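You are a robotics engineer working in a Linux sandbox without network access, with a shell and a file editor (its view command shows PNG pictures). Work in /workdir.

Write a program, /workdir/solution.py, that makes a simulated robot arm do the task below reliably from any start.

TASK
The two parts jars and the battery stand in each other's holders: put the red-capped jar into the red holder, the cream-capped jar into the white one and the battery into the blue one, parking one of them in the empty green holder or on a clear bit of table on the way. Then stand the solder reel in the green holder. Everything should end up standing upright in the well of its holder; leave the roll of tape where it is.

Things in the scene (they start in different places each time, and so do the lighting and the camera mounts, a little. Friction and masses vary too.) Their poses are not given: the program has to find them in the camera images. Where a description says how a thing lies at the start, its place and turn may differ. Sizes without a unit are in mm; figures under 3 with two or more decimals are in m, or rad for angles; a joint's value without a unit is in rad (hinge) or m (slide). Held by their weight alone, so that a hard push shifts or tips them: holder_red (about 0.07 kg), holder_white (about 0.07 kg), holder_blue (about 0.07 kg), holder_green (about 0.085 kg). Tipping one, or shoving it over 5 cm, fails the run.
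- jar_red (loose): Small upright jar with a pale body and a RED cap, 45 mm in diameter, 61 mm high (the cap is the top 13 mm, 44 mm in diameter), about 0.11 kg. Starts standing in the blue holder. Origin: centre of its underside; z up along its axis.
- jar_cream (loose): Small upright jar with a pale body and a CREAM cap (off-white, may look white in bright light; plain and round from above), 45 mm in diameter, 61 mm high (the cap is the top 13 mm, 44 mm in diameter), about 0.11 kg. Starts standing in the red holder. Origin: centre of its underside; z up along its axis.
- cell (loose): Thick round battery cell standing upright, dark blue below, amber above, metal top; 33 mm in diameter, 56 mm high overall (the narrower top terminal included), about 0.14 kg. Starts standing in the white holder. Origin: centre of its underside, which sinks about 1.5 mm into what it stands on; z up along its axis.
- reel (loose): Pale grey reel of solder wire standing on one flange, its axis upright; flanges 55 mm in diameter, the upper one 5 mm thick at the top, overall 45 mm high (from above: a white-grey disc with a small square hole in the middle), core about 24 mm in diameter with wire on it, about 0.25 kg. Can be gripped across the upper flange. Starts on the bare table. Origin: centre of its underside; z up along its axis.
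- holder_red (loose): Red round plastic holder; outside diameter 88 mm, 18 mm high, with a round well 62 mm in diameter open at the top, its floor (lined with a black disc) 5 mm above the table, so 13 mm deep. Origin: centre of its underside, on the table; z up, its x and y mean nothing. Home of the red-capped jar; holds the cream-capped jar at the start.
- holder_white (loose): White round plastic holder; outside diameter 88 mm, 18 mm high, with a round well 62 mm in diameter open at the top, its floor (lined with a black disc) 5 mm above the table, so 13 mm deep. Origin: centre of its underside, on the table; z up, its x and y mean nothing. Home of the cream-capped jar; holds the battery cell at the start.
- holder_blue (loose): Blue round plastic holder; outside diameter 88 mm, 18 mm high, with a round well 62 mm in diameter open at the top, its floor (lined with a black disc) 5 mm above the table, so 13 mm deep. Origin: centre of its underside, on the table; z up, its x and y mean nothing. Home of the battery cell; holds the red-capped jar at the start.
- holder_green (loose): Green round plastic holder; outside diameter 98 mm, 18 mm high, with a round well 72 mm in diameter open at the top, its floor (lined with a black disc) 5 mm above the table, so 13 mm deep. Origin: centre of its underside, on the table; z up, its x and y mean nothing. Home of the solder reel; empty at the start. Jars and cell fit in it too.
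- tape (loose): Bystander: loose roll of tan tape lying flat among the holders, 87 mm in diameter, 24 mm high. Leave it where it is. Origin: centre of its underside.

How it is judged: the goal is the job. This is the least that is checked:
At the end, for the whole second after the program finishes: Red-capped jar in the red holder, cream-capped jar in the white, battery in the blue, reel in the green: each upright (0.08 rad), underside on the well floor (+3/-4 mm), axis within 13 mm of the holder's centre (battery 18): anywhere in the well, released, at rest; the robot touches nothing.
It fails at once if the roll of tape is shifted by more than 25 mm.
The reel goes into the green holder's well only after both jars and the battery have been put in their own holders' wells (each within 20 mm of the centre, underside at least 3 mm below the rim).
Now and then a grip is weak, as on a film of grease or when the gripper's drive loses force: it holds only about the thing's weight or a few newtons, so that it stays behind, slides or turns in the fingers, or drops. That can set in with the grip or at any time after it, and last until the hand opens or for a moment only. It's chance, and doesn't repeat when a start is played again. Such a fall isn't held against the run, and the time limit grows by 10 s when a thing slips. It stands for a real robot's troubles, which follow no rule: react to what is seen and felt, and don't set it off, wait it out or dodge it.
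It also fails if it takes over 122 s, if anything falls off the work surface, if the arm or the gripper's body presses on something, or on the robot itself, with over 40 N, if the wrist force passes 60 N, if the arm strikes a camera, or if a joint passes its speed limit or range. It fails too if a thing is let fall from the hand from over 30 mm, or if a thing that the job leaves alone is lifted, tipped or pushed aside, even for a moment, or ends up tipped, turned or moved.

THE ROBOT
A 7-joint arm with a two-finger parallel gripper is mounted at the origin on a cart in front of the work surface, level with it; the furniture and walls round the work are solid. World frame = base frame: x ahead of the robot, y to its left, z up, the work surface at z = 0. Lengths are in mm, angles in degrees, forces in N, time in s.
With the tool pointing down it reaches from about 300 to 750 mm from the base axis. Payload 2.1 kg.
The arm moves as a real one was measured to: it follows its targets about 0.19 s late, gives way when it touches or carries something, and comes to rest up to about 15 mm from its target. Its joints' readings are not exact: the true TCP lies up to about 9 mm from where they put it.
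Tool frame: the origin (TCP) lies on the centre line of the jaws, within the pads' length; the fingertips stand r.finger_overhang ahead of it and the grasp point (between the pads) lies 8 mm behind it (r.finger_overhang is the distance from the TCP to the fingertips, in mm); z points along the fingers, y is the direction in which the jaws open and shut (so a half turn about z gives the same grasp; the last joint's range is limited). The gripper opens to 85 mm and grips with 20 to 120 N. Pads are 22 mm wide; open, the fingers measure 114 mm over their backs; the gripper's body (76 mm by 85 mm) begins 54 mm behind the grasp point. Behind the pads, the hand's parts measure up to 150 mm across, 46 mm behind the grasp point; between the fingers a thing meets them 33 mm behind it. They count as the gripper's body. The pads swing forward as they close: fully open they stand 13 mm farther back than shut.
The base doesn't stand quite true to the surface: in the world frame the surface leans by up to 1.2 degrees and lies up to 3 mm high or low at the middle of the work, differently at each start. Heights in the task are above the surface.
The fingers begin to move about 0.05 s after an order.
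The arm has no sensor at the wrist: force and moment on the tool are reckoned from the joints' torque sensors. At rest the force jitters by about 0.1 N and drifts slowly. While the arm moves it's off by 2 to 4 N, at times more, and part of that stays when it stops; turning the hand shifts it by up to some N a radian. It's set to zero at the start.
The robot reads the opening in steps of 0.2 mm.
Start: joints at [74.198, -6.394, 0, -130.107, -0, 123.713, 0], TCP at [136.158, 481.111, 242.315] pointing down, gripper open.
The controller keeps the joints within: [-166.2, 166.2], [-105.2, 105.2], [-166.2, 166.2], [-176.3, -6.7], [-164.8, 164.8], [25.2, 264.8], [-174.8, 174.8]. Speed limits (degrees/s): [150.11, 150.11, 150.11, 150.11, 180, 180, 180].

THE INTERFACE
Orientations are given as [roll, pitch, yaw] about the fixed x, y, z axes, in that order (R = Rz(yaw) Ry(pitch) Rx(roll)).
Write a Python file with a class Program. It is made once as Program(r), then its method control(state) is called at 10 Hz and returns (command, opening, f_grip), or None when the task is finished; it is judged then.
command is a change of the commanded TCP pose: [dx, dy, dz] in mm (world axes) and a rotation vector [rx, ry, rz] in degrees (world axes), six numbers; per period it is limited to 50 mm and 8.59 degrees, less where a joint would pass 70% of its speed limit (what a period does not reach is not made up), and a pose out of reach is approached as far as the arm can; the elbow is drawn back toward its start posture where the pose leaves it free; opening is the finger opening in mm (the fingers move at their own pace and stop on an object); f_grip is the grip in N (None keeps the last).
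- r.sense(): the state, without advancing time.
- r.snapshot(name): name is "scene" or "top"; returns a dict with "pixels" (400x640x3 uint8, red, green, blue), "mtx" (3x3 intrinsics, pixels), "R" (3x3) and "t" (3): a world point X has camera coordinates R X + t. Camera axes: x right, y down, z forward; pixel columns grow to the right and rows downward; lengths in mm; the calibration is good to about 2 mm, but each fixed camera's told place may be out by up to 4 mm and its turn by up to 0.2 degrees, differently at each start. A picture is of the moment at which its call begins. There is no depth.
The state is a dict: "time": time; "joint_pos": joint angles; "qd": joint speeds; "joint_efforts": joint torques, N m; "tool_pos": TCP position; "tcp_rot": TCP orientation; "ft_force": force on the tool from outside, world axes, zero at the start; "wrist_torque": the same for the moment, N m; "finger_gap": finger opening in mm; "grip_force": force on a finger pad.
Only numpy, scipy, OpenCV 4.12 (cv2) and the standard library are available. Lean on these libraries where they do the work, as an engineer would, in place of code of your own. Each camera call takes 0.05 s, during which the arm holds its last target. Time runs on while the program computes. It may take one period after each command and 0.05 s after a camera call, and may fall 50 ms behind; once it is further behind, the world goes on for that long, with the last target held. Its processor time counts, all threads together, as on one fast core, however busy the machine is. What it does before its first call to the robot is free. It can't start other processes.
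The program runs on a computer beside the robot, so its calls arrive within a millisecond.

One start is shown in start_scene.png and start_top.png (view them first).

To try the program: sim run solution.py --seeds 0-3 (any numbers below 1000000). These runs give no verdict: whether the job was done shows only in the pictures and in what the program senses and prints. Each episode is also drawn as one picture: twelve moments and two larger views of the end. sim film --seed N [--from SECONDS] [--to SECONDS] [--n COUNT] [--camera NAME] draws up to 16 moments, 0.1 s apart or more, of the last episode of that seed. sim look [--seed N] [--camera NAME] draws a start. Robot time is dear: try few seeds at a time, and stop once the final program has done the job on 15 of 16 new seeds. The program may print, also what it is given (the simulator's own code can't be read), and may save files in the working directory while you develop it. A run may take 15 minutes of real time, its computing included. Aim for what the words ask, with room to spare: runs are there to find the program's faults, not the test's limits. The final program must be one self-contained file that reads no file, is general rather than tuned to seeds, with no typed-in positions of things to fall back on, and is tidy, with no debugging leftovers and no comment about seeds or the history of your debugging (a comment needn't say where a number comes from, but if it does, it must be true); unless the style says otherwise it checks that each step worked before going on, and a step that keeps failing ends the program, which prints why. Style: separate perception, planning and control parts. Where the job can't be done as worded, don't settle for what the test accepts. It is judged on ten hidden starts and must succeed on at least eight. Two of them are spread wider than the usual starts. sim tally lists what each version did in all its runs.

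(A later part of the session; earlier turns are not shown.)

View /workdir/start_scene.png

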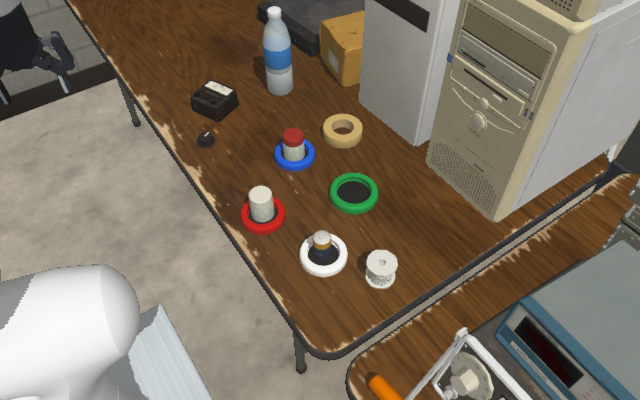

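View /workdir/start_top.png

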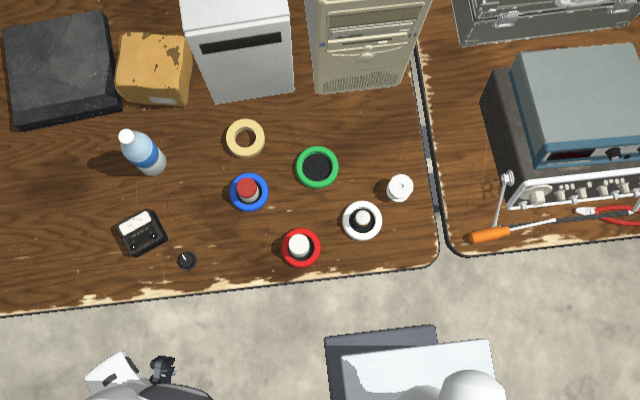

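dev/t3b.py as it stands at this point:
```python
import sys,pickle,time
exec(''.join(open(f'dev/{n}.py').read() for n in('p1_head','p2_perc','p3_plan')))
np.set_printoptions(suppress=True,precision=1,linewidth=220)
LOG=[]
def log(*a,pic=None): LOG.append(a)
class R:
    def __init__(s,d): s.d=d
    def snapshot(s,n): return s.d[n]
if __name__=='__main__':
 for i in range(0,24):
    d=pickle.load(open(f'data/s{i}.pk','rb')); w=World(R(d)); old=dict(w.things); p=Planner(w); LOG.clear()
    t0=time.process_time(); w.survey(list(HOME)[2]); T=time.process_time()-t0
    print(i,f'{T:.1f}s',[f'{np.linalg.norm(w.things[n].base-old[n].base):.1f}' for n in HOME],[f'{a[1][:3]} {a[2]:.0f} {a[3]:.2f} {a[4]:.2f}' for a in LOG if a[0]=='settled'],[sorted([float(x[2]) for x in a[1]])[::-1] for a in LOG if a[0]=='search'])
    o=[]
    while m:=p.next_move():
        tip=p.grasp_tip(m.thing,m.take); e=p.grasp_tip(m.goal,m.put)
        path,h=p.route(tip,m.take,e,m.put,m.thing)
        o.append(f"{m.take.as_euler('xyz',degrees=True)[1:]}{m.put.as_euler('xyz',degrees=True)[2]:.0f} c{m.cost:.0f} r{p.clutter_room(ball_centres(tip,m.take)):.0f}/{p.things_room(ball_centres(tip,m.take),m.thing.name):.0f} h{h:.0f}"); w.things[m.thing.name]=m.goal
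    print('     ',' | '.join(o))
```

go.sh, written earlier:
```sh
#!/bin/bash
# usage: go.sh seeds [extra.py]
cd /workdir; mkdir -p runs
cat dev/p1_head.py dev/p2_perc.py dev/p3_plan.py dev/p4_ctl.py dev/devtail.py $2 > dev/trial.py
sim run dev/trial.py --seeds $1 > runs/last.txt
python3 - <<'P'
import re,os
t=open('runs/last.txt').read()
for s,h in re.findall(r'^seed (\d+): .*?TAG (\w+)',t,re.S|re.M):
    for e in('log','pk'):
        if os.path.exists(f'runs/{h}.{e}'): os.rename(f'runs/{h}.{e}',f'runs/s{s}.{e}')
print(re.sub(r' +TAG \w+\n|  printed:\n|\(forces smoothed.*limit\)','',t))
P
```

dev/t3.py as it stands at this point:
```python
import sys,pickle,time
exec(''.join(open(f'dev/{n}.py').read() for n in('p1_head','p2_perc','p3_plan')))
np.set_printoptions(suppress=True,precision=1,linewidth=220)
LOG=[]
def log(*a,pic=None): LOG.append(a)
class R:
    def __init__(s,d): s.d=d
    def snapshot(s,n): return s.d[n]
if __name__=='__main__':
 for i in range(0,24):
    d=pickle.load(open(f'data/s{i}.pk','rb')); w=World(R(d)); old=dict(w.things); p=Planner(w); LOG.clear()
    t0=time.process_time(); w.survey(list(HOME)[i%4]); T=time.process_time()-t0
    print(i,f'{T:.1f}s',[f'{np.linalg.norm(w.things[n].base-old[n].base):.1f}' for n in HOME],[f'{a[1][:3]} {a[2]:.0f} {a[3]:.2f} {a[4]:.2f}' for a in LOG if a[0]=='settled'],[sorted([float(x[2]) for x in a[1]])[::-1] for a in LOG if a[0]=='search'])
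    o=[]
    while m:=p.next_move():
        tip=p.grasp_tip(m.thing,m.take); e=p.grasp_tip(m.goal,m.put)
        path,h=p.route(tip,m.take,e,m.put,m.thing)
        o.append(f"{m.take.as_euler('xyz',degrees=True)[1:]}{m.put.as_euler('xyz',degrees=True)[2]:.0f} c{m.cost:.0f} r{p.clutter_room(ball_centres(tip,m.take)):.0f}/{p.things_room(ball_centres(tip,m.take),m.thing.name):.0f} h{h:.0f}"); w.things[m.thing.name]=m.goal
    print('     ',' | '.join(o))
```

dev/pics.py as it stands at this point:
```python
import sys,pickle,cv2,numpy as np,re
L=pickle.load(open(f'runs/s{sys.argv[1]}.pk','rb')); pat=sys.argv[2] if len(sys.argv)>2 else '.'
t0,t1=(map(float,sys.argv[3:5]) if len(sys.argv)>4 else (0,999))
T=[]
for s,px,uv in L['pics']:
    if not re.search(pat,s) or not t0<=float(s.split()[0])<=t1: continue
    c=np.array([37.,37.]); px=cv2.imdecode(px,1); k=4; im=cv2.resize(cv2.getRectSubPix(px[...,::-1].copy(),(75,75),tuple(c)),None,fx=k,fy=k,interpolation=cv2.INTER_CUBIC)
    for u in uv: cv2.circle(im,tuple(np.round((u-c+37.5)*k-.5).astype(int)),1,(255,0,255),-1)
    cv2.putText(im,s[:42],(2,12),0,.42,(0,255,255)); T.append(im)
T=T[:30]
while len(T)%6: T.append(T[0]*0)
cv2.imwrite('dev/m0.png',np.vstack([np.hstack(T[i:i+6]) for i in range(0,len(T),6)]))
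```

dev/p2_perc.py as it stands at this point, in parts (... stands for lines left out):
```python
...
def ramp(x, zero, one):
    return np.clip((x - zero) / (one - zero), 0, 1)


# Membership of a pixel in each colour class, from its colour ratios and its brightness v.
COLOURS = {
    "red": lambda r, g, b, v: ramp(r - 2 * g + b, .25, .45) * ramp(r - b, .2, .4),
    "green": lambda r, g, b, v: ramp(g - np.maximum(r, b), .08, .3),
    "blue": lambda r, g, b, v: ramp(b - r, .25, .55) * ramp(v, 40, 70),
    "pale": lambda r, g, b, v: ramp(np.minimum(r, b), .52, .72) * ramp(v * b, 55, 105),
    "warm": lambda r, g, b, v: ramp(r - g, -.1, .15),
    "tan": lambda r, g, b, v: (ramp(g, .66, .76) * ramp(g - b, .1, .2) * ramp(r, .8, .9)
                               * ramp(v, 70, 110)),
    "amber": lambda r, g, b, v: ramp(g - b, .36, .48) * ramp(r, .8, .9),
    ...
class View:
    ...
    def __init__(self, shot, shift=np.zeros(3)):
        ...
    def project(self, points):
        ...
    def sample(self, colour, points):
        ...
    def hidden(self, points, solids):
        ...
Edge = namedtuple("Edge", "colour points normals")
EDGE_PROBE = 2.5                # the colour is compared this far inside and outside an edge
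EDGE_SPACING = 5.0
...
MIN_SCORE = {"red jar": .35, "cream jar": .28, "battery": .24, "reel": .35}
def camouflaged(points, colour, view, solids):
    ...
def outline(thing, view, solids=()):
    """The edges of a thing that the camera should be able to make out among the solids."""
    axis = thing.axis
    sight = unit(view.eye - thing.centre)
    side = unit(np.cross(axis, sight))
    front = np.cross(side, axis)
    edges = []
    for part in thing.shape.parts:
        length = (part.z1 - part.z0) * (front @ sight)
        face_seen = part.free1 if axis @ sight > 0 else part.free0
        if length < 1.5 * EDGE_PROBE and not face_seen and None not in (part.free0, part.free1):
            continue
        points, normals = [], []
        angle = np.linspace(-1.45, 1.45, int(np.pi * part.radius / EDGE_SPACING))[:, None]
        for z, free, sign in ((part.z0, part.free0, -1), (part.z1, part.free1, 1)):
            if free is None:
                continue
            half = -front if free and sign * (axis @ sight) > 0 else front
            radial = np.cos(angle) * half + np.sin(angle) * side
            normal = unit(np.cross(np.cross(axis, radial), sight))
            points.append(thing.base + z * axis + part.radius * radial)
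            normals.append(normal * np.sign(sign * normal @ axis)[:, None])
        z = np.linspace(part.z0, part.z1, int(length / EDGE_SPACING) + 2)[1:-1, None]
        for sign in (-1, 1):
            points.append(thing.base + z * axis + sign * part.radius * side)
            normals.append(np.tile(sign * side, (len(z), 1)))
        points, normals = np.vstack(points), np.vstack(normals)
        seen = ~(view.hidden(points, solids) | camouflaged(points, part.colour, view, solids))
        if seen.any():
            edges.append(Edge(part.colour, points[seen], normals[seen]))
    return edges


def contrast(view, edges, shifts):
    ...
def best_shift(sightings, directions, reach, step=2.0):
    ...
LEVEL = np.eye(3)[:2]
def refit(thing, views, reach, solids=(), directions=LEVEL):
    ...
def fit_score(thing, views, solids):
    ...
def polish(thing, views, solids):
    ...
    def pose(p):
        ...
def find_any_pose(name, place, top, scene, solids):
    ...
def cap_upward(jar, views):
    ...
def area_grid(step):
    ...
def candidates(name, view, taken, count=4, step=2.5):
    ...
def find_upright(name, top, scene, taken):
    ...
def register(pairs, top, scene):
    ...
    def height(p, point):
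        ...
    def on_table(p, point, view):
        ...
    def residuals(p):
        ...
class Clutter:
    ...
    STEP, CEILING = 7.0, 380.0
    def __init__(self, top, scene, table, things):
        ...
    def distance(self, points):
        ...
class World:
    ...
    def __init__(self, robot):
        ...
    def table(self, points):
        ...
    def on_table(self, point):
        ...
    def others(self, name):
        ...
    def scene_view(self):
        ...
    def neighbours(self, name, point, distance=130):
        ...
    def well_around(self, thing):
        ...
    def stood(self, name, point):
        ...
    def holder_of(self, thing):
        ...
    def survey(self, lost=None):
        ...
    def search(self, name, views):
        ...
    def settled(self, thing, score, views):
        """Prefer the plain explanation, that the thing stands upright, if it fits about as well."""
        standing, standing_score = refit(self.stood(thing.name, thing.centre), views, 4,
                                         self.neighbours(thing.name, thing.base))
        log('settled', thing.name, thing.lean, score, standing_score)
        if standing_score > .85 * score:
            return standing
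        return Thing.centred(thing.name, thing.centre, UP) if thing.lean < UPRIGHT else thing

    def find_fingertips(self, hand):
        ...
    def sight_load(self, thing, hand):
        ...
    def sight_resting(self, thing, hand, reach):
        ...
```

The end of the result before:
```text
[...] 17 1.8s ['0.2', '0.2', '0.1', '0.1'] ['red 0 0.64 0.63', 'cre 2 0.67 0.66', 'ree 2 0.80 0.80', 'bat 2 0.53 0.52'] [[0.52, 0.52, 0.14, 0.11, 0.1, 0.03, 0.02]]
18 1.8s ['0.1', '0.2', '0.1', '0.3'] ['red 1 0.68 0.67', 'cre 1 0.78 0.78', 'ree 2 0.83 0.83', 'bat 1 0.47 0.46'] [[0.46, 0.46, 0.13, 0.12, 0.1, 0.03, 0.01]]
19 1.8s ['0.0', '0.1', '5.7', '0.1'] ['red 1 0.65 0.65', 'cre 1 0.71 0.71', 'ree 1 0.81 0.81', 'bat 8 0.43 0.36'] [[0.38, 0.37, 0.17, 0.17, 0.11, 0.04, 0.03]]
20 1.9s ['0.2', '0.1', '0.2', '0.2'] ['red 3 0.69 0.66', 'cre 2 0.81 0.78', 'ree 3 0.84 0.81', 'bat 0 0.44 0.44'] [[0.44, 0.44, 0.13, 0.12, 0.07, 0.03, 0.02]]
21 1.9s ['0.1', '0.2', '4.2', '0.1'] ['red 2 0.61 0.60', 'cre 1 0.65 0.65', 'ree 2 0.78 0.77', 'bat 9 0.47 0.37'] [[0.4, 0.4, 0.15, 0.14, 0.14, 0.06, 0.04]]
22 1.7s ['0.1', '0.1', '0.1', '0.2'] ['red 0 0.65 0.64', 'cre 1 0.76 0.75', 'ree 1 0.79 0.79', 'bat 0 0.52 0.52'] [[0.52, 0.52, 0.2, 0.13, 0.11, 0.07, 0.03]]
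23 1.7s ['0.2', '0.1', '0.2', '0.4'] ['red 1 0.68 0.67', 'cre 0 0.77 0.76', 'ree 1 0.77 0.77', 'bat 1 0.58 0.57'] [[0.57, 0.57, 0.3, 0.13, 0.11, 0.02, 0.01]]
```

```bash
cd /workdir; cat > dev/t4.py <<'E'
exec(open('dev/t3.py').read().split("if __name__")[0])
T=[]
for i in (7,10,15,19,21,12):
    d=pickle.load(open(f'data/s{i}.pk','rb')); w=World(R(d)); t=w.things['battery']; col=[]
    for n,v in(('top',View(d['top'],w.top_shift)),('scene',View(d['scene']))):
        E=outline(t,v,w.others('battery')); c=np.round(v.project(t.centre)); k=6
        print(i,n,[(e.colour,len(e.points),round(contrast(v,[e],np.zeros((1,3)))[0]*max(len(e.points),18)/len(e.points),2)) for e in E])
        m=np.dstack([COLOURS[q](*v.channels) for q in('dark','pale','amber')])*255
        for src in (d[n]['pixels'][...,::-1].copy(),np.uint8(m)):
            im=cv2.resize(cv2.getRectSubPix(src,(45,45),tuple(c)),None,fx=k,fy=k,interpolation=0)
            for e in E:
                for u in v.project(e.points): cv2.circle(im,tuple(np.round((u-c+22.5)*k-.5).astype(int)),2,(255,0,255) if e.colour!='dark' else (0,255,255),-1)
            col.append(im)
    T.append(np.vstack(col))
cv2.imwrite('dev/m0.png',np.hstack(T))
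E
python3 dev/t4.py
```

View /workdir/dev/m0.png

```text
7 top [('amber', 20, np.float64(0.01)), ('pale', 11, np.float64(0.71))]
7 scene [('dark', 7, np.float64(0.23)), ('amber', 24, np.float64(0.16)), ('pale', 17, np.float64(0.75))]
10 top [('amber', 20, np.float64(0.0)), ('pale', 10, np.float64(0.7))]
10 scene [('dark', 1, np.float64(-0.0)), ('amber', 22, np.float64(0.3)), ('pale', 11, np.float64(0.82))]
15 top [('amber', 20, np.float64(0.0)), ('pale', 15, np.float64(0.53))]
15 scene [('dark', 3, np.float64(0.03)), ('amber', 24, np.float64(0.46)), ('pale', 13, np.float64(0.73))]
19 top [('amber', 20, np.float64(0.0)), ('pale', 13, np.float64(0.54))]
19 scene [('dark', 6, np.float64(0.16)), ('amber', 24, np.float64(0.45)), ('pale', 16, np.float64(0.72))]
21 top [('amber', 20, np.float64(0.0)), ('pale', 13, np.float64(0.61))]
21 scene [('dark', 6, np.float64(0.16)), ('amber', 24, np.float64(0.45)), ('pale', 14, np.float64(0.75))]
12 top [('pale', 20, np.float64(0.67))]
12 scene [('amber', 22, np.float64(0.51)), ('pale', 8, np.float64(0.82))]
```

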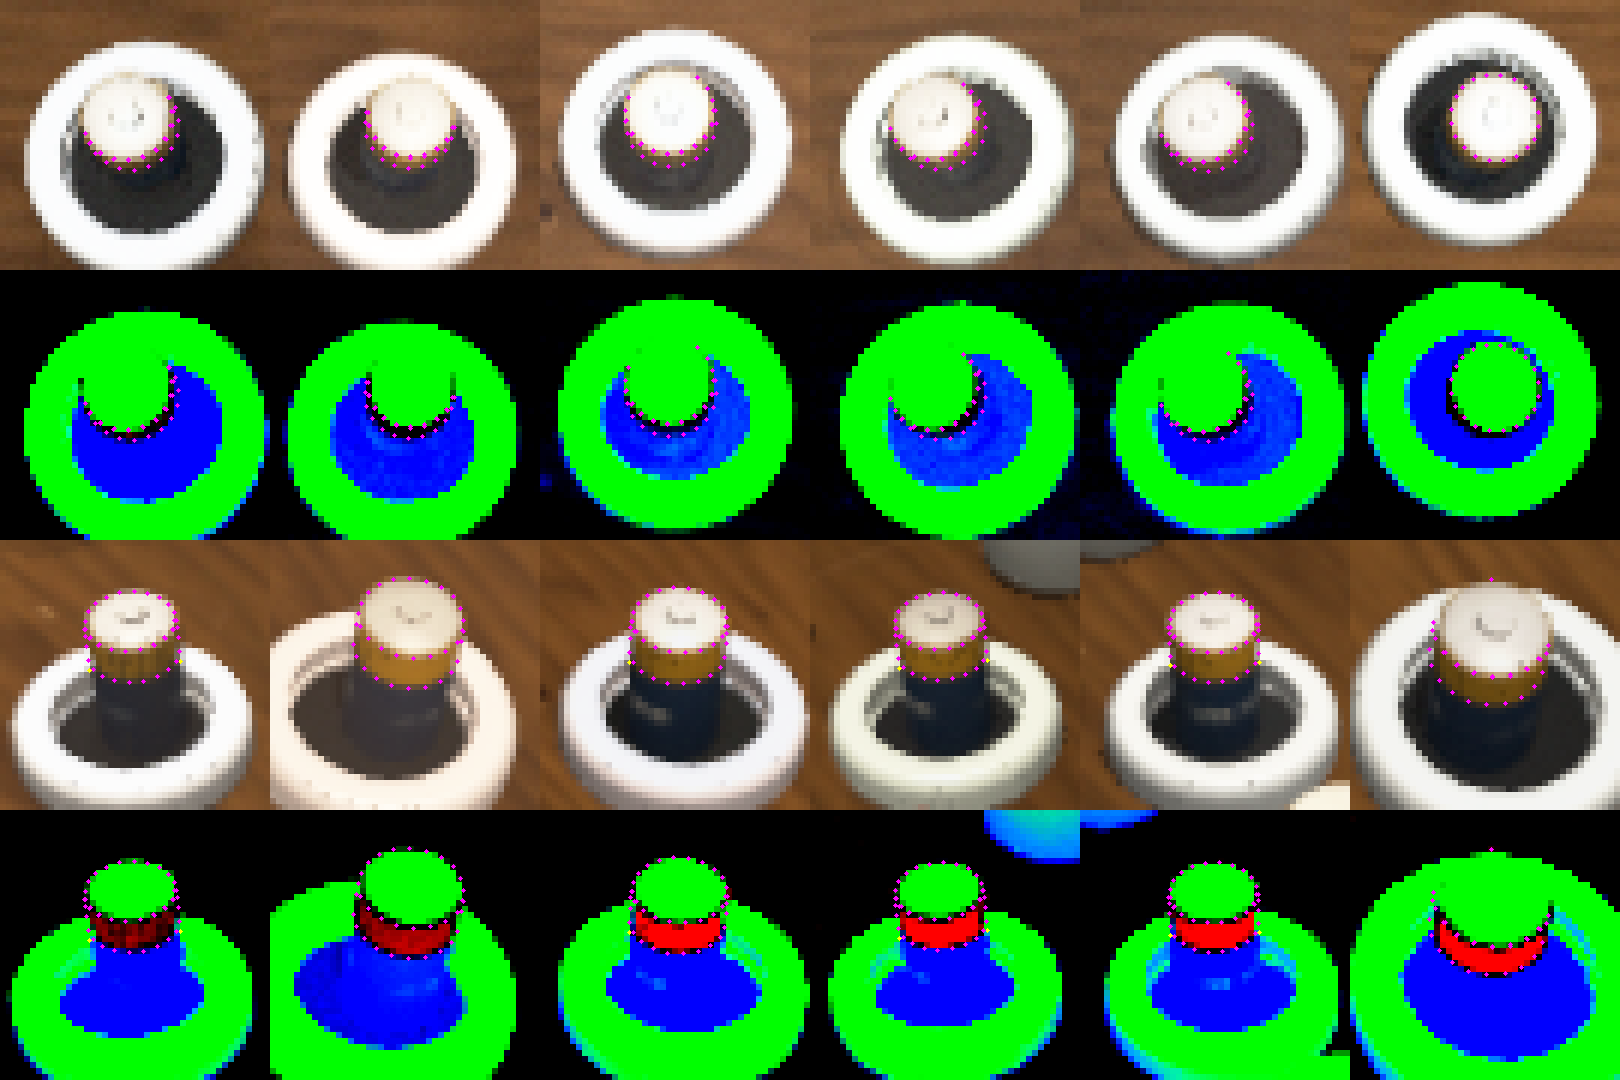

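```bash
cd /workdir; sed -i 's/ramp(g - b, .36, .48)/ramp(g - b, .18, .42)/; s/length < 1.5 \* EDGE_PROBE/length < 3 * EDGE_PROBE/; s/if standing_score > .85 \* score:/if standing_score > (.85 if thing.lean > 14 else .65) * score:/' dev/p2_perc.py; export OMP_NUM_THREADS=1 OPENBLAS_NUM_THREADS=1; python3 dev/t3b.py | grep -v '|' | sed 's/.red.*ree/ree/' & dev/go.sh 1-4; wait
```

```text
0 1.7s ['0.2', '0.3', '0.1', '0.2'] [ree 2 0.80 0.79', 'bat 1 0.55 0.55'] [[0.55, 0.55, 0.16, 0.15, 0.14, 0.08, 0.01]]
1 1.8s ['0.1', '0.1', '0.1', '0.1'] [ree 1 0.83 0.82', 'bat 2 0.58 0.57'] [[0.57, 0.57, 0.14, 0.14, 0.12, 0.07, 0.0]]
2 1.7s ['0.1', '0.2', '0.0', '0.1'] [ree 1 0.82 0.81', 'bat 0 0.63 0.63'] [[0.63, 0.63, 0.15, 0.14, 0.14, 0.07, 0.04]]
3 1.6s ['0.3', '0.2', '0.1', '0.0'] [ree 1 0.79 0.78', 'bat 1 0.57 0.56'] [[0.57, 0.57, 0.17, 0.16, 0.14, 0.1, 0.0]]
4 1.5s ['0.1', '0.1', '0.1', '0.1'] [ree 1 0.79 0.79', 'bat 0 0.63 0.63'] [[0.62, 0.62, 0.22, 0.18, 0.14, 0.11, 0.0]]
5 1.6s ['0.1', '0.2', '0.2', '0.1'] [ree 1 0.80 0.80', 'bat 2 0.50 0.48'] [[0.48, 0.48, 0.19, 0.18, 0.14, 0.1, 0.01]]
6 1.8s ['0.1', '0.1', '0.2', '0.0'] [ree 2 0.78 0.77', 'bat 1 0.59 0.57'] [[0.56, 0.56, 0.17, 0.14, 0.13, 0.09, 0.02]]
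7 1.7s ['0.1', '0.1', '0.0', '0.1'] [ree 1 0.83 0.83', 'bat 2 0.49 0.49'] [[0.49, 0.49, 0.22, 0.19, 0.13, 0.1, 0.01]]
8 1.7s ['0.2', '0.2', '0.1', '0.1'] [ree 1 0.77 0.77', 'bat 2 0.69 0.68'] [[0.68, 0.68, 0.21, 0.17, 0.12, 0.09, 0.01]]
9 1.6s ['0.1', '0.1', '0.2', '0.2'] [ree 1 0.83 0.82', 'bat 3 0.50 0.48'] [[0.49, 0.49, 0.21, 0.14, 0.13, 0.11, 0.01]]
10 1.7s ['0.2', '0.1', '0.3', '0.1'] [ree 1 0.83 0.82', 'bat 1 0.51 0.51'] [[0.51, 0.51, 0.19, 0.17, 0.14, 0.05, 0.01]]
11 1.7s ['0.1', '0.0', '0.2', '0.1'] [ree 0 0.82 0.81', 'bat 1 0.59 0.57'] [[0.57, 0.57, 0.17, 0.15, 0.13, 0.1, 0.05]]
12 1.7s ['0.1', '0.1', '0.3', '0.1'] [ree 2 0.81 0.81', 'bat 2 0.66 0.66'] [[0.66, 0.66, 0.23, 0.2, 0.18, 0.13, 0.01]]
13 1.6s ['0.2', '0.3', '0.1', '0.1'] [ree 1 0.79 0.79', 'bat 1 0.58 0.58'] [[0.58, 0.58, 0.15, 0.14, 0.14, 0.09, 0.05]]
14 1.8s ['0.1', '0.1', '0.1', '0.1'] [ree 1 0.82 0.82', 'bat 1 0.61 0.60'] [[0.6, 0.6, 0.31, 0.18, 0.15, 0.08, 0.01]]
15 1.7s ['0.0', '0.1', '0.2', '0.2'] [ree 1 0.83 0.83', 'bat 2 0.51 0.50'] [[0.51, 0.51, 0.18, 0.13, 0.12, 0.1, 0.04]]
16 1.7s ['0.0', '0.1', '0.2', '0.1'] [ree 1 0.79 0.78', 'bat 2 0.58 0.56'] [[0.56, 0.56, 0.2, 0.15, 0.12, 0.11, 0.05]]
17 1.6s ['0.1', '0.2', '0.2', '0.1'] [ree 2 0.80 0.80', 'bat 4 0.57 0.55'] [[0.55, 0.55, 0.14, 0.14, 0.14, 0.06, 0.01]]
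18 1.8s ['0.1', '0.2', '0.1', '0.3'] [ree 2 0.83 0.83', 'bat 3 0.55 0.54'] [[0.54, 0.54, 0.16, 0.15, 0.11, 0.06, 0.0]]
19 1.7s ['0.0', '0.1', '0.2', '0.1'] [ree 1 0.81 0.81', 'bat 7 0.49 0.48'] [[0.48, 0.48, 0.17, 0.16, 0.13, 0.07, 0.0]]
20 1.7s ['0.2', '0.1', '0.1', '0.2'] [ree 3 0.84 0.81', 'bat 0 0.57 0.57'] [[0.57, 0.57, 0.2, 0.17, 0.09, 0.06, 0.03]]
21 1.7s ['0.1', '0.2', '0.1', '0.1'] [ree 2 0.78 0.77', 'bat 1 0.49 0.49'] [[0.49, 0.49, 0.19, 0.17, 0.14, 0.08, 0.04]]
22 1.6s ['0.1', '0.1', '0.0', '0.2'] [ree 1 0.79 0.79', 'bat 1 0.65 0.64'] [[0.64, 0.64, 0.32, 0.21, 0.14, 0.13, 0.01]]
23 1.6s ['0.2', '0.1', '0.2', '0.4'] [ree 1 0.77 0.77', 'bat 2 0.66 0.64'] [[0.64, 0.64, 0.3, 0.15, 0.13, 0.09, 0.0]]
seed 1: ran (70.82 s, 0.82 s of it while the program computed)
  peaks : {'wrist_N': 9.96, 'joint_speed': 0.29}
    Done: everything stands in its holder.
seed 2: ran (70.7 s, 0.75 s of it while the program computed)
  peaks : {'wrist_N': 12.1, 'joint_speed': 0.28}
    Done: everything stands in its holder.
seed 3: ran (72.02 s, 0.72 s of it while the program computed)
  peaks : {'wrist_N': 8.53, 'joint_speed': 0.41}
    Done: everything stands in its holder.
seed 4: ran (71.24 s, 0.64 s of it while the program computed)
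  peaks : {'wrist_N': 10.9, 'joint_speed': 0.31}
    25.9 s: the cream jar slides in the fingers; putting it down.
    Done: everything stands in its holder.
seed 1 drawn, picture: /workdir/pics/film_30_1.png
seed 2 drawn, picture: /workdir/pics/film_30_2.png
seed 3 drawn, picture: /workdir/pics/film_30_3.png
seed 4 drawn, picture: /workdir/pics/film_30_4.png
4 run
```

```bash
cd /workdir; for s in 1 2 3 4; do echo == $s; grep -E 'offset|MOVE|held at|down|resting|SLIP|MISHAP|survey.*\[' runs/s$s.log; done; awk '$1>22 && $1<32' runs/s4.log; python3 dev/pics.py 4 'tips|resting|survey'
```

View /workdir/dev/m0.png

View /workdir/pics/film_30_4.png

```text
== 1
6.3 offset [512.  180.   -0.1] [-0.2  7.1  0.6]
7.5 MOVE battery [538.6  74.4   4.6] [596.6 255.    4. ] [ 0. 45.] [ 0. 55.] 0.07
10.6 resting battery [ 2.  -0.9  0. ] 0.34
10.6 held at [-1.6  0.9 20.2] planned [-0.  -0.  20.3]
16.6 down True [ 1.   0.1 -1.3] [-2.5 -0.1  2.9] -0.67
17.9 resting battery [ 0.  -1.1  0. ] 0.63
17.9 MOVE cream jar [448.9 258.9   5.8] [536.9  80.2   4.6] [ 0. 65.] [ 0. 45.] 0.06
22.3 resting cream jar [1.3 1.6 0. ] 0.30
22.3 held at [ 0.2 -0.8 19.1] planned [ 0.  -0.  18.9]
28.5 down True [ 1.8  0.9 -1.1] [-1.6 -1.2  4. ] 2.00
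29.9 resting cream jar [3.3 1.6 0. ] 0.65
29.9 MOVE red jar [654.9  70.5   3.2] [445.1 261.3   5.8] [-10.  20.] [-10.  65.] 13.30
34.6 resting red jar [ 1.8 -1.6  0. ] 0.34
34.6 held at [-9.8 -0.1 17.9] planned [-6.9 -0.  18.3]
40.9 down True [1.9 1.  0.7] [-0.7 -0.2  4.7] -4.22
42.2 resting red jar [ 1.3 -1.6  0. ] 0.67
42.2 MOVE battery [596.6 253.9   4. ] [655.3  74.3   3.2] [-10.  50.] [-10.  20.] 13.43
46.7 resting battery [1.1 0.  0. ] 0.27
46.7 held at [-8.5 -0.  19.5] planned [-6.9 -0.  19.7]
52.5 down True [ 0.7 -0.   0.5] [-4.6  0.2  3.1] 0.44
53.9 resting battery [2.2 0.7 0. ] 0.59
53.9 MOVE reel [432.3  31.6   0.7] [596.6 255.    4. ] [ 0. 50.] [ 0. 55.] 0.09
58.4 resting reel [ 2.9 -1.1  0. ] 0.70
58.4 held at [-0.1  1.7 16.8] planned [ 0.  -0.  17.1]
64.9 down True [ 0.8  0.5 -1.4] [-2.  -0.6  4.4] -0.44
66.3 resting reel [-0.2 -1.6  0. ] 0.79
69.0 survey red jar 0.65 [446.6 259.8   5.7] [0. 0. 1.] red holder
69.0 survey cream jar 0.61 [540.1  81.5   4.5] [0. 0. 1.] white holder
69.0 survey battery 0.71 [657.9  75.    3.2] [0. 0. 1.] blue holder
69.0 survey reel 0.78 [597.1 254.    4. ] [0. 0. 1.] green holder
== 2
5.2 offset [464.  284.    1.3] [-5.3  9.8  1.8]
6.3 MOVE battery [445.  179.6   5.1] [539.  405.1   7.5] [ 0. 60.] [ 0. 60.] 0.03
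10.7 resting battery [ 3.1 -0.9  0. ] 0.61
10.7 held at [-1.   1.7 20.1] planned [ 0.  -0.  20.3]
16.9 down True [1.4 0.9 0.4] [-1.7 -2.3  4. ] 0.00
18.2 resting battery [1.3 1.8 0. ] 0.63
18.2 MOVE cream jar [564.1 263.6   5.9] [444.8 180.5   5.1] [ 0. 55.] [ 0. 60.] 0.03
22.2 resting cream jar [2.9 4.7 0. ] 0.30
22.2 held at [ 3.6 -1.1 18.8] planned [-0.  -0.  18.9]
27.9 down True [ 1.5  0.2 -0.8] [-1.8 -1.2  6.2] -8.22
29.3 resting cream jar [-1.3 -5.1  0. ] 0.54
29.3 MOVE red jar [596.  112.6   4. ] [566.4 266.9   5.9] [ 0. 45.] [ 0. 55.] 0.01
34.1 resting red jar [ 1.3 -0.4  0. ] 0.67
34.1 held at [-1.7 -0.1 18.9] planned [-0.  -0.  18.9]
39.7 down True [1.8 0.2 0.2] [-1.6 -2.1  2.7] -1.78
41.1 resting red jar [ 0.9 -1.3  0. ] 0.63
41.1 MOVE battery [540.4 406.8   7.5] [600.4 112.3   4. ] [ 0. 60.] [ 0. 45.] 0.02
44.7 resting battery [0.7 1.1 0. ] 0.60
44.7 held at [ 0.2 -1.3 19.5] planned [ 0.  -0.  20.3]
51.3 down True [ 0.5 -0.3 -1.2] [-3.9  1.5 13.7] 1.33
52.7 resting battery [1.6 0.4 0. ] 0.67
52.7 MOVE reel [480.6  66.9  -1.3] [539.  405.1   7.5] [ 0. 50.] [ 0. 60.] 0.02
56.7 resting reel [ 4.  -1.6  0. ] 0.79
56.7 held at [-0.2  2.1 17.8] planned [ 0.  -0.  17.1]
64.9 down True [0.5 0.7 0.9] [-0.9 -1.5  2.7] -2.44
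66.2 resting reel [-0.2  0.   0. ] 0.78
68.9 survey red jar 0.57 [567.5 266.3   5.9] [0. 0. 1.] red holder
68.9 survey cream jar 0.51 [444.1 176.9   5.1] [0. 0. 1.] white holder
68.9 survey battery 0.72 [602.  112.6   4. ] [0. 0. 1.] blue holder
68.9 survey reel 0.77 [538.7 404.2   7.5] [0. 0. 1.] green holder
== 3
6.0 offset [544.  300.   -1.6] [-4.   6.2  0.7]
7.2 MOVE battery [549.6 118.5   4.5] [634.2 239.4   5.8] [-5. 45.] [-5. 50.] 5.06
11.6 resting battery [ 2.7 -0.7  0. ] 0.29
11.6 held at [-4.7  1.6 20.2] planned [-3.5 -0.  20.2]
17.2 down True [1.6 0.3 0.5] [-0.3 -0.4  2. ] -1.33
18.6 resting battery [ 0.7 -0.2  0. ] 0.57
18.6 MOVE cream jar [450.9 247.    1.6] [547.9 118.5   4.5] [ 0. 60.] [ 0. 45.] 0.02
22.6 resting cream jar [4.2 0.4 0. ] 0.37
22.6 held at [-0.   1.8 19.3] planned [ 0.  -0.  18.9]
28.8 down True [ 1.6  1.  -2.1] [-0.5 -0.6  3. ] 2.89
30.1 resting cream jar [2.9 1.1 0. ] 0.56
30.1 MOVE red jar [594.8 387.5   4.2] [452.4 242.6   1.7] [ 0. 55.] [ 0. 60.] 0.02
35.2 resting red jar [2.7 3.6 0. ] 0.67
35.2 held at [ 1.2 -1.  19.8] planned [-0.  -0.  18.9]
41.2 down True [-0.8 -1.  -2.4] [-1.7 -2.3  6.4] -1.11
42.6 resting red jar [-0.9 -3.6  0. ] 0.65
42.6 MOVE battery [634.9 239.2   5.8] [600.4 386.    4.3] [-5. 50.] [-5. 55.] 5.06
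47.2 resting battery [1.6 0.7 0. ] 0.50
47.2 held at [-4.2 -0.1 20.1] planned [-3.5 -0.  20.2]
53.0 down True [1.2 1.  1.4] [-2.  -2.4  4.2] -2.22
54.4 resting battery [ 0.4 -0.2  0. ] 0.51
54.4 MOVE reel [442.8 137.6  -3. ] [634.2 239.4   5.8] [-5. 55.] [-5. 50.] 5.04
58.8 resting reel [ 4.9 -0.7  0. ] 0.58
58.8 held at [-3.7  3.1 17.4] planned [-3.5 -0.  16.9]
66.2 down True [ 1.3 -0.3  0.1] [-0.9 -1.2  2. ] -0.22
67.5 resting reel [ 0.7 -2.   0. ] 0.66
70.2 survey red jar 0.63 [451.7 239.3   1.7] [0. 0. 1.] red holder
70.2 survey cream jar 0.54 [551.  120.1   4.6] [0. 0. 1.] white holder
70.2 survey battery 0.67 [600.7 385.4   4.3] [0. 0. 1.] blue holder
70.2 survey reel 0.76 [635.5 238.6   5.9] [0. 0. 1.] green holder
== 4
6.1 offset [488.  188.    6.5] [-6.4  6.   3.8]
7.2 MOVE battery [421.1 276.6  11.6] [568.4 265.3  10.8] [ 0. 65.] [ 0. 55.] 0.01
10.7 resting battery [ 1.6 -0.2  0. ] 0.46
10.7 held at [-2.2  0.  20.8] planned [ 0.  -0.  20.3]
16.5 down True [ 1.8  1.1 -0.9] [-2.2  0.3  5.4] 1.56
17.8 resting battery [2.2 2.  0. ] 0.64
17.8 MOVE cream jar [635.3   0.1  11.1] [419.1 277.3  11.6] [-5. 20.] [-5. 65.] 7.63
21.9 resting cream jar [4.2 1.1 0. ] 0.29
21.9 held at [-1.4 -0.5 19.6] planned [-3.5 -0.  18.7]
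25.9 SLIP the cream jar slides in the fingers
28.4 down True [ 1.   0.5 -9. ] [-0.3 -0.7  6.7] -0.89
29.8 resting cream jar [-1.8 -6.9  0. ] 0.64
29.8 MOVE red jar [499.6 427.8  10.7] [637.5   3.   11.1] [-5. 65.] [-5. 15.] 8.76
34.5 resting red jar [-0.9  1.8  0. ] 0.68
34.5 held at [-4.4 -2.9 18.5] planned [-3.5  0.  18.7]
42.1 down True [ 2.1 -0.2 -0.1] [-1.3  2.7  4.5] 5.56
43.5 resting red jar [5.3 2.4 0. ] 0.59
43.5 MOVE battery [570.6 267.3  10.8] [501.1 430.   10.7] [ 0. 55.] [ 0. 65.] 0.01
48.0 resting battery [1.1 1.1 0. ] 0.58
48.0 held at [-0.  -0.6 20. ] planned [-0.  -0.  20.3]
54.0 down True [ 1.  -0.1 -0.9] [-0.2 -0.1  4.5] -2.00
55.4 resting battery [ 0.2 -2.9  0. ] 0.57
55.4 MOVE reel [668.8 128.4   5.5] [568.4 265.3  10.8] [-20.  30.] [-20.  55.] 21.11
59.7 resting reel [3.1 0.2 0. ] 0.74
59.7 held at [-14.2   0.3  15.7] planned [-13.7   0.   14.7]
65.8 down True [2.4 1.  0.1] [-1.9 -0.   4.6] -2.44
67.0 resting reel [ 0.9 -1.3  0. ] 0.79
69.5 survey red jar 0.61 [642.3   5.5  11.1] [0. 0. 1.] red holder
69.5 survey cream jar 0.55 [418.  271.8  11.7] [0. 0. 1.] white holder
69.5 survey battery 0.66 [502.7 426.9  10.7] [0. 0. 1.] blue holder
69.5 survey reel 0.79 [569.3 263.6  10.8] [0. 0. 1.] green holder
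22.1    g 43.47 62.12 [0.9 2.9 1.4]
22.1 held cream jar -0.22 0.89 0.30
22.2    g 43.47 62.13 [0.9 2.9 1.7]
22.2 held cream jar -0.22 -0.22 0.30
22.4    g 43.47 62.03 [ 0.9  3.2 -0.1]
22.4 held cream jar 0.00 0.00 0.30
22.5    g 43.47 61.95 [ 0.2  2.8 -1.6]
22.5 held cream jar 0.44 -1.56 0.32
22.6    g 43.47 61.88 [ 0.1  2.8 -2.2]
22.6 held cream jar 0.00 -1.33 0.30
22.8    g 43.47 61.86 [ 0.4  3.  -2. ]
22.8 held cream jar 0.00 -0.44 0.30
22.9    g 43.47 61.86 [ 1.1  2.3 -2.4]
22.9 held cream jar 0.22 0.00 0.30
23.1    g 43.47 61.86 [ 1.   2.5 -0.7]
23.1 held cream jar 0.00 0.22 0.30
23.1   settled [ 5.4  0.2 -1.7]
23.2    g 43.47 61.88 [ 0.3  2.1 -0.4]
23.2 held cream jar 0.22 -0.44 0.30
23.4    g 43.47 61.87 [ 0.6  1.7 -1.3]
23.4 held cream jar -0.22 0.22 0.31
23.6    g 43.47 61.86 [ 2.   2.1 -1.7]
23.6 held cream jar 0.00 0.00 0.30
23.7    g 43.47 61.85 [ 0.3  1.5 -1.6]
23.7 held cream jar -0.22 -0.22 0.27
23.9    g 43.47 61.84 [ 0.9  2.4 -1.4]
23.9 held cream jar -0.22 0.00 0.29
24.0    g 43.47 61.83 [ 0.3  1.9 -0.5]
24.0 held cream jar 0.00 -0.89 0.30
24.1    g 43.47 61.83 [ 0.6  1.1 -0.5]
24.1 held cream jar -0.22 -0.67 0.31
24.3    g 43.47 61.82 [ 1.   1.5 -1.6]
24.3 held cream jar -0.22 -0.44 0.34
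24.4    g 43.47 61.82 [ 0.2  1.8 -2.2]
24.4 held cream jar -0.22 -0.22 0.34
24.6    g 43.47 61.81 [ 0.7  1.9 -2. ]
24.6 held cream jar -0.67 -0.67 0.41
24.8    g 43.47 61.81 [ 1.3  1.5 -1.7]
24.8 held cream jar 0.00 -0.89 0.42
24.9    g 43.47 61.81 [ 0.8  1.8 -2.1]
24.9 held cream jar 0.00 -0.67 0.46
25.1    g 43.47 61.81 [ 1.2  1.5 -1.8]
25.1 held cream jar -0.22 -0.67 0.46
25.2    g 43.47 61.81 [ 0.2  0.9 -2. ]
25.2 held cream jar 0.00 -0.44 0.42
25.4    g 43.47 61.81 [ 1.1  0.5 -1.3]
25.4 held cream jar 1.33 -0.67 0.29
25.5    g 43.47 61.80 [ 0.8  0.3 -2.1]
25.5 held cream jar -0.22 1.11 0.27
25.6    g 43.47 61.80 [ 1.4  1.3 -1.5]
25.6 held cream jar 0.44 2.00 0.17
25.8    g 43.47 61.80 [ 0.5  0.7 -0.9]
25.8 held cream jar 0.44 1.33 0.23
25.9    g 43.47 61.80 [ 0.7  1.5 -1. ]
25.9 held cream jar -0.44 -0.44 0.33
25.9 SLIP the cream jar slides in the fingers
25.9 refuge [419.1 277.3  11.6] [ -0.3   0.  -21.7]
26.4   settled [ 1.4 -3.4  1.1]
26.4 held cream jar -0.44 -0.89 0.34
28.4   contact 6.68 [1.  0.5 5.8]
28.4 down True [ 1.   0.5 -9. ] [-0.3 -0.7  6.7] -0.89
29.8   settled [4.5 2.4 7.5]
29.8   holder white holder [-1.6 -2.2  0. ] 0.80
29.8 resting cream jar [-1.8 -6.9  0. ] 0.64
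29.8 MOVE red jar [499.6 427.8  10.7] [637.5   3.   11.1] [-5. 65.] [-5. 15.] 8.76
```

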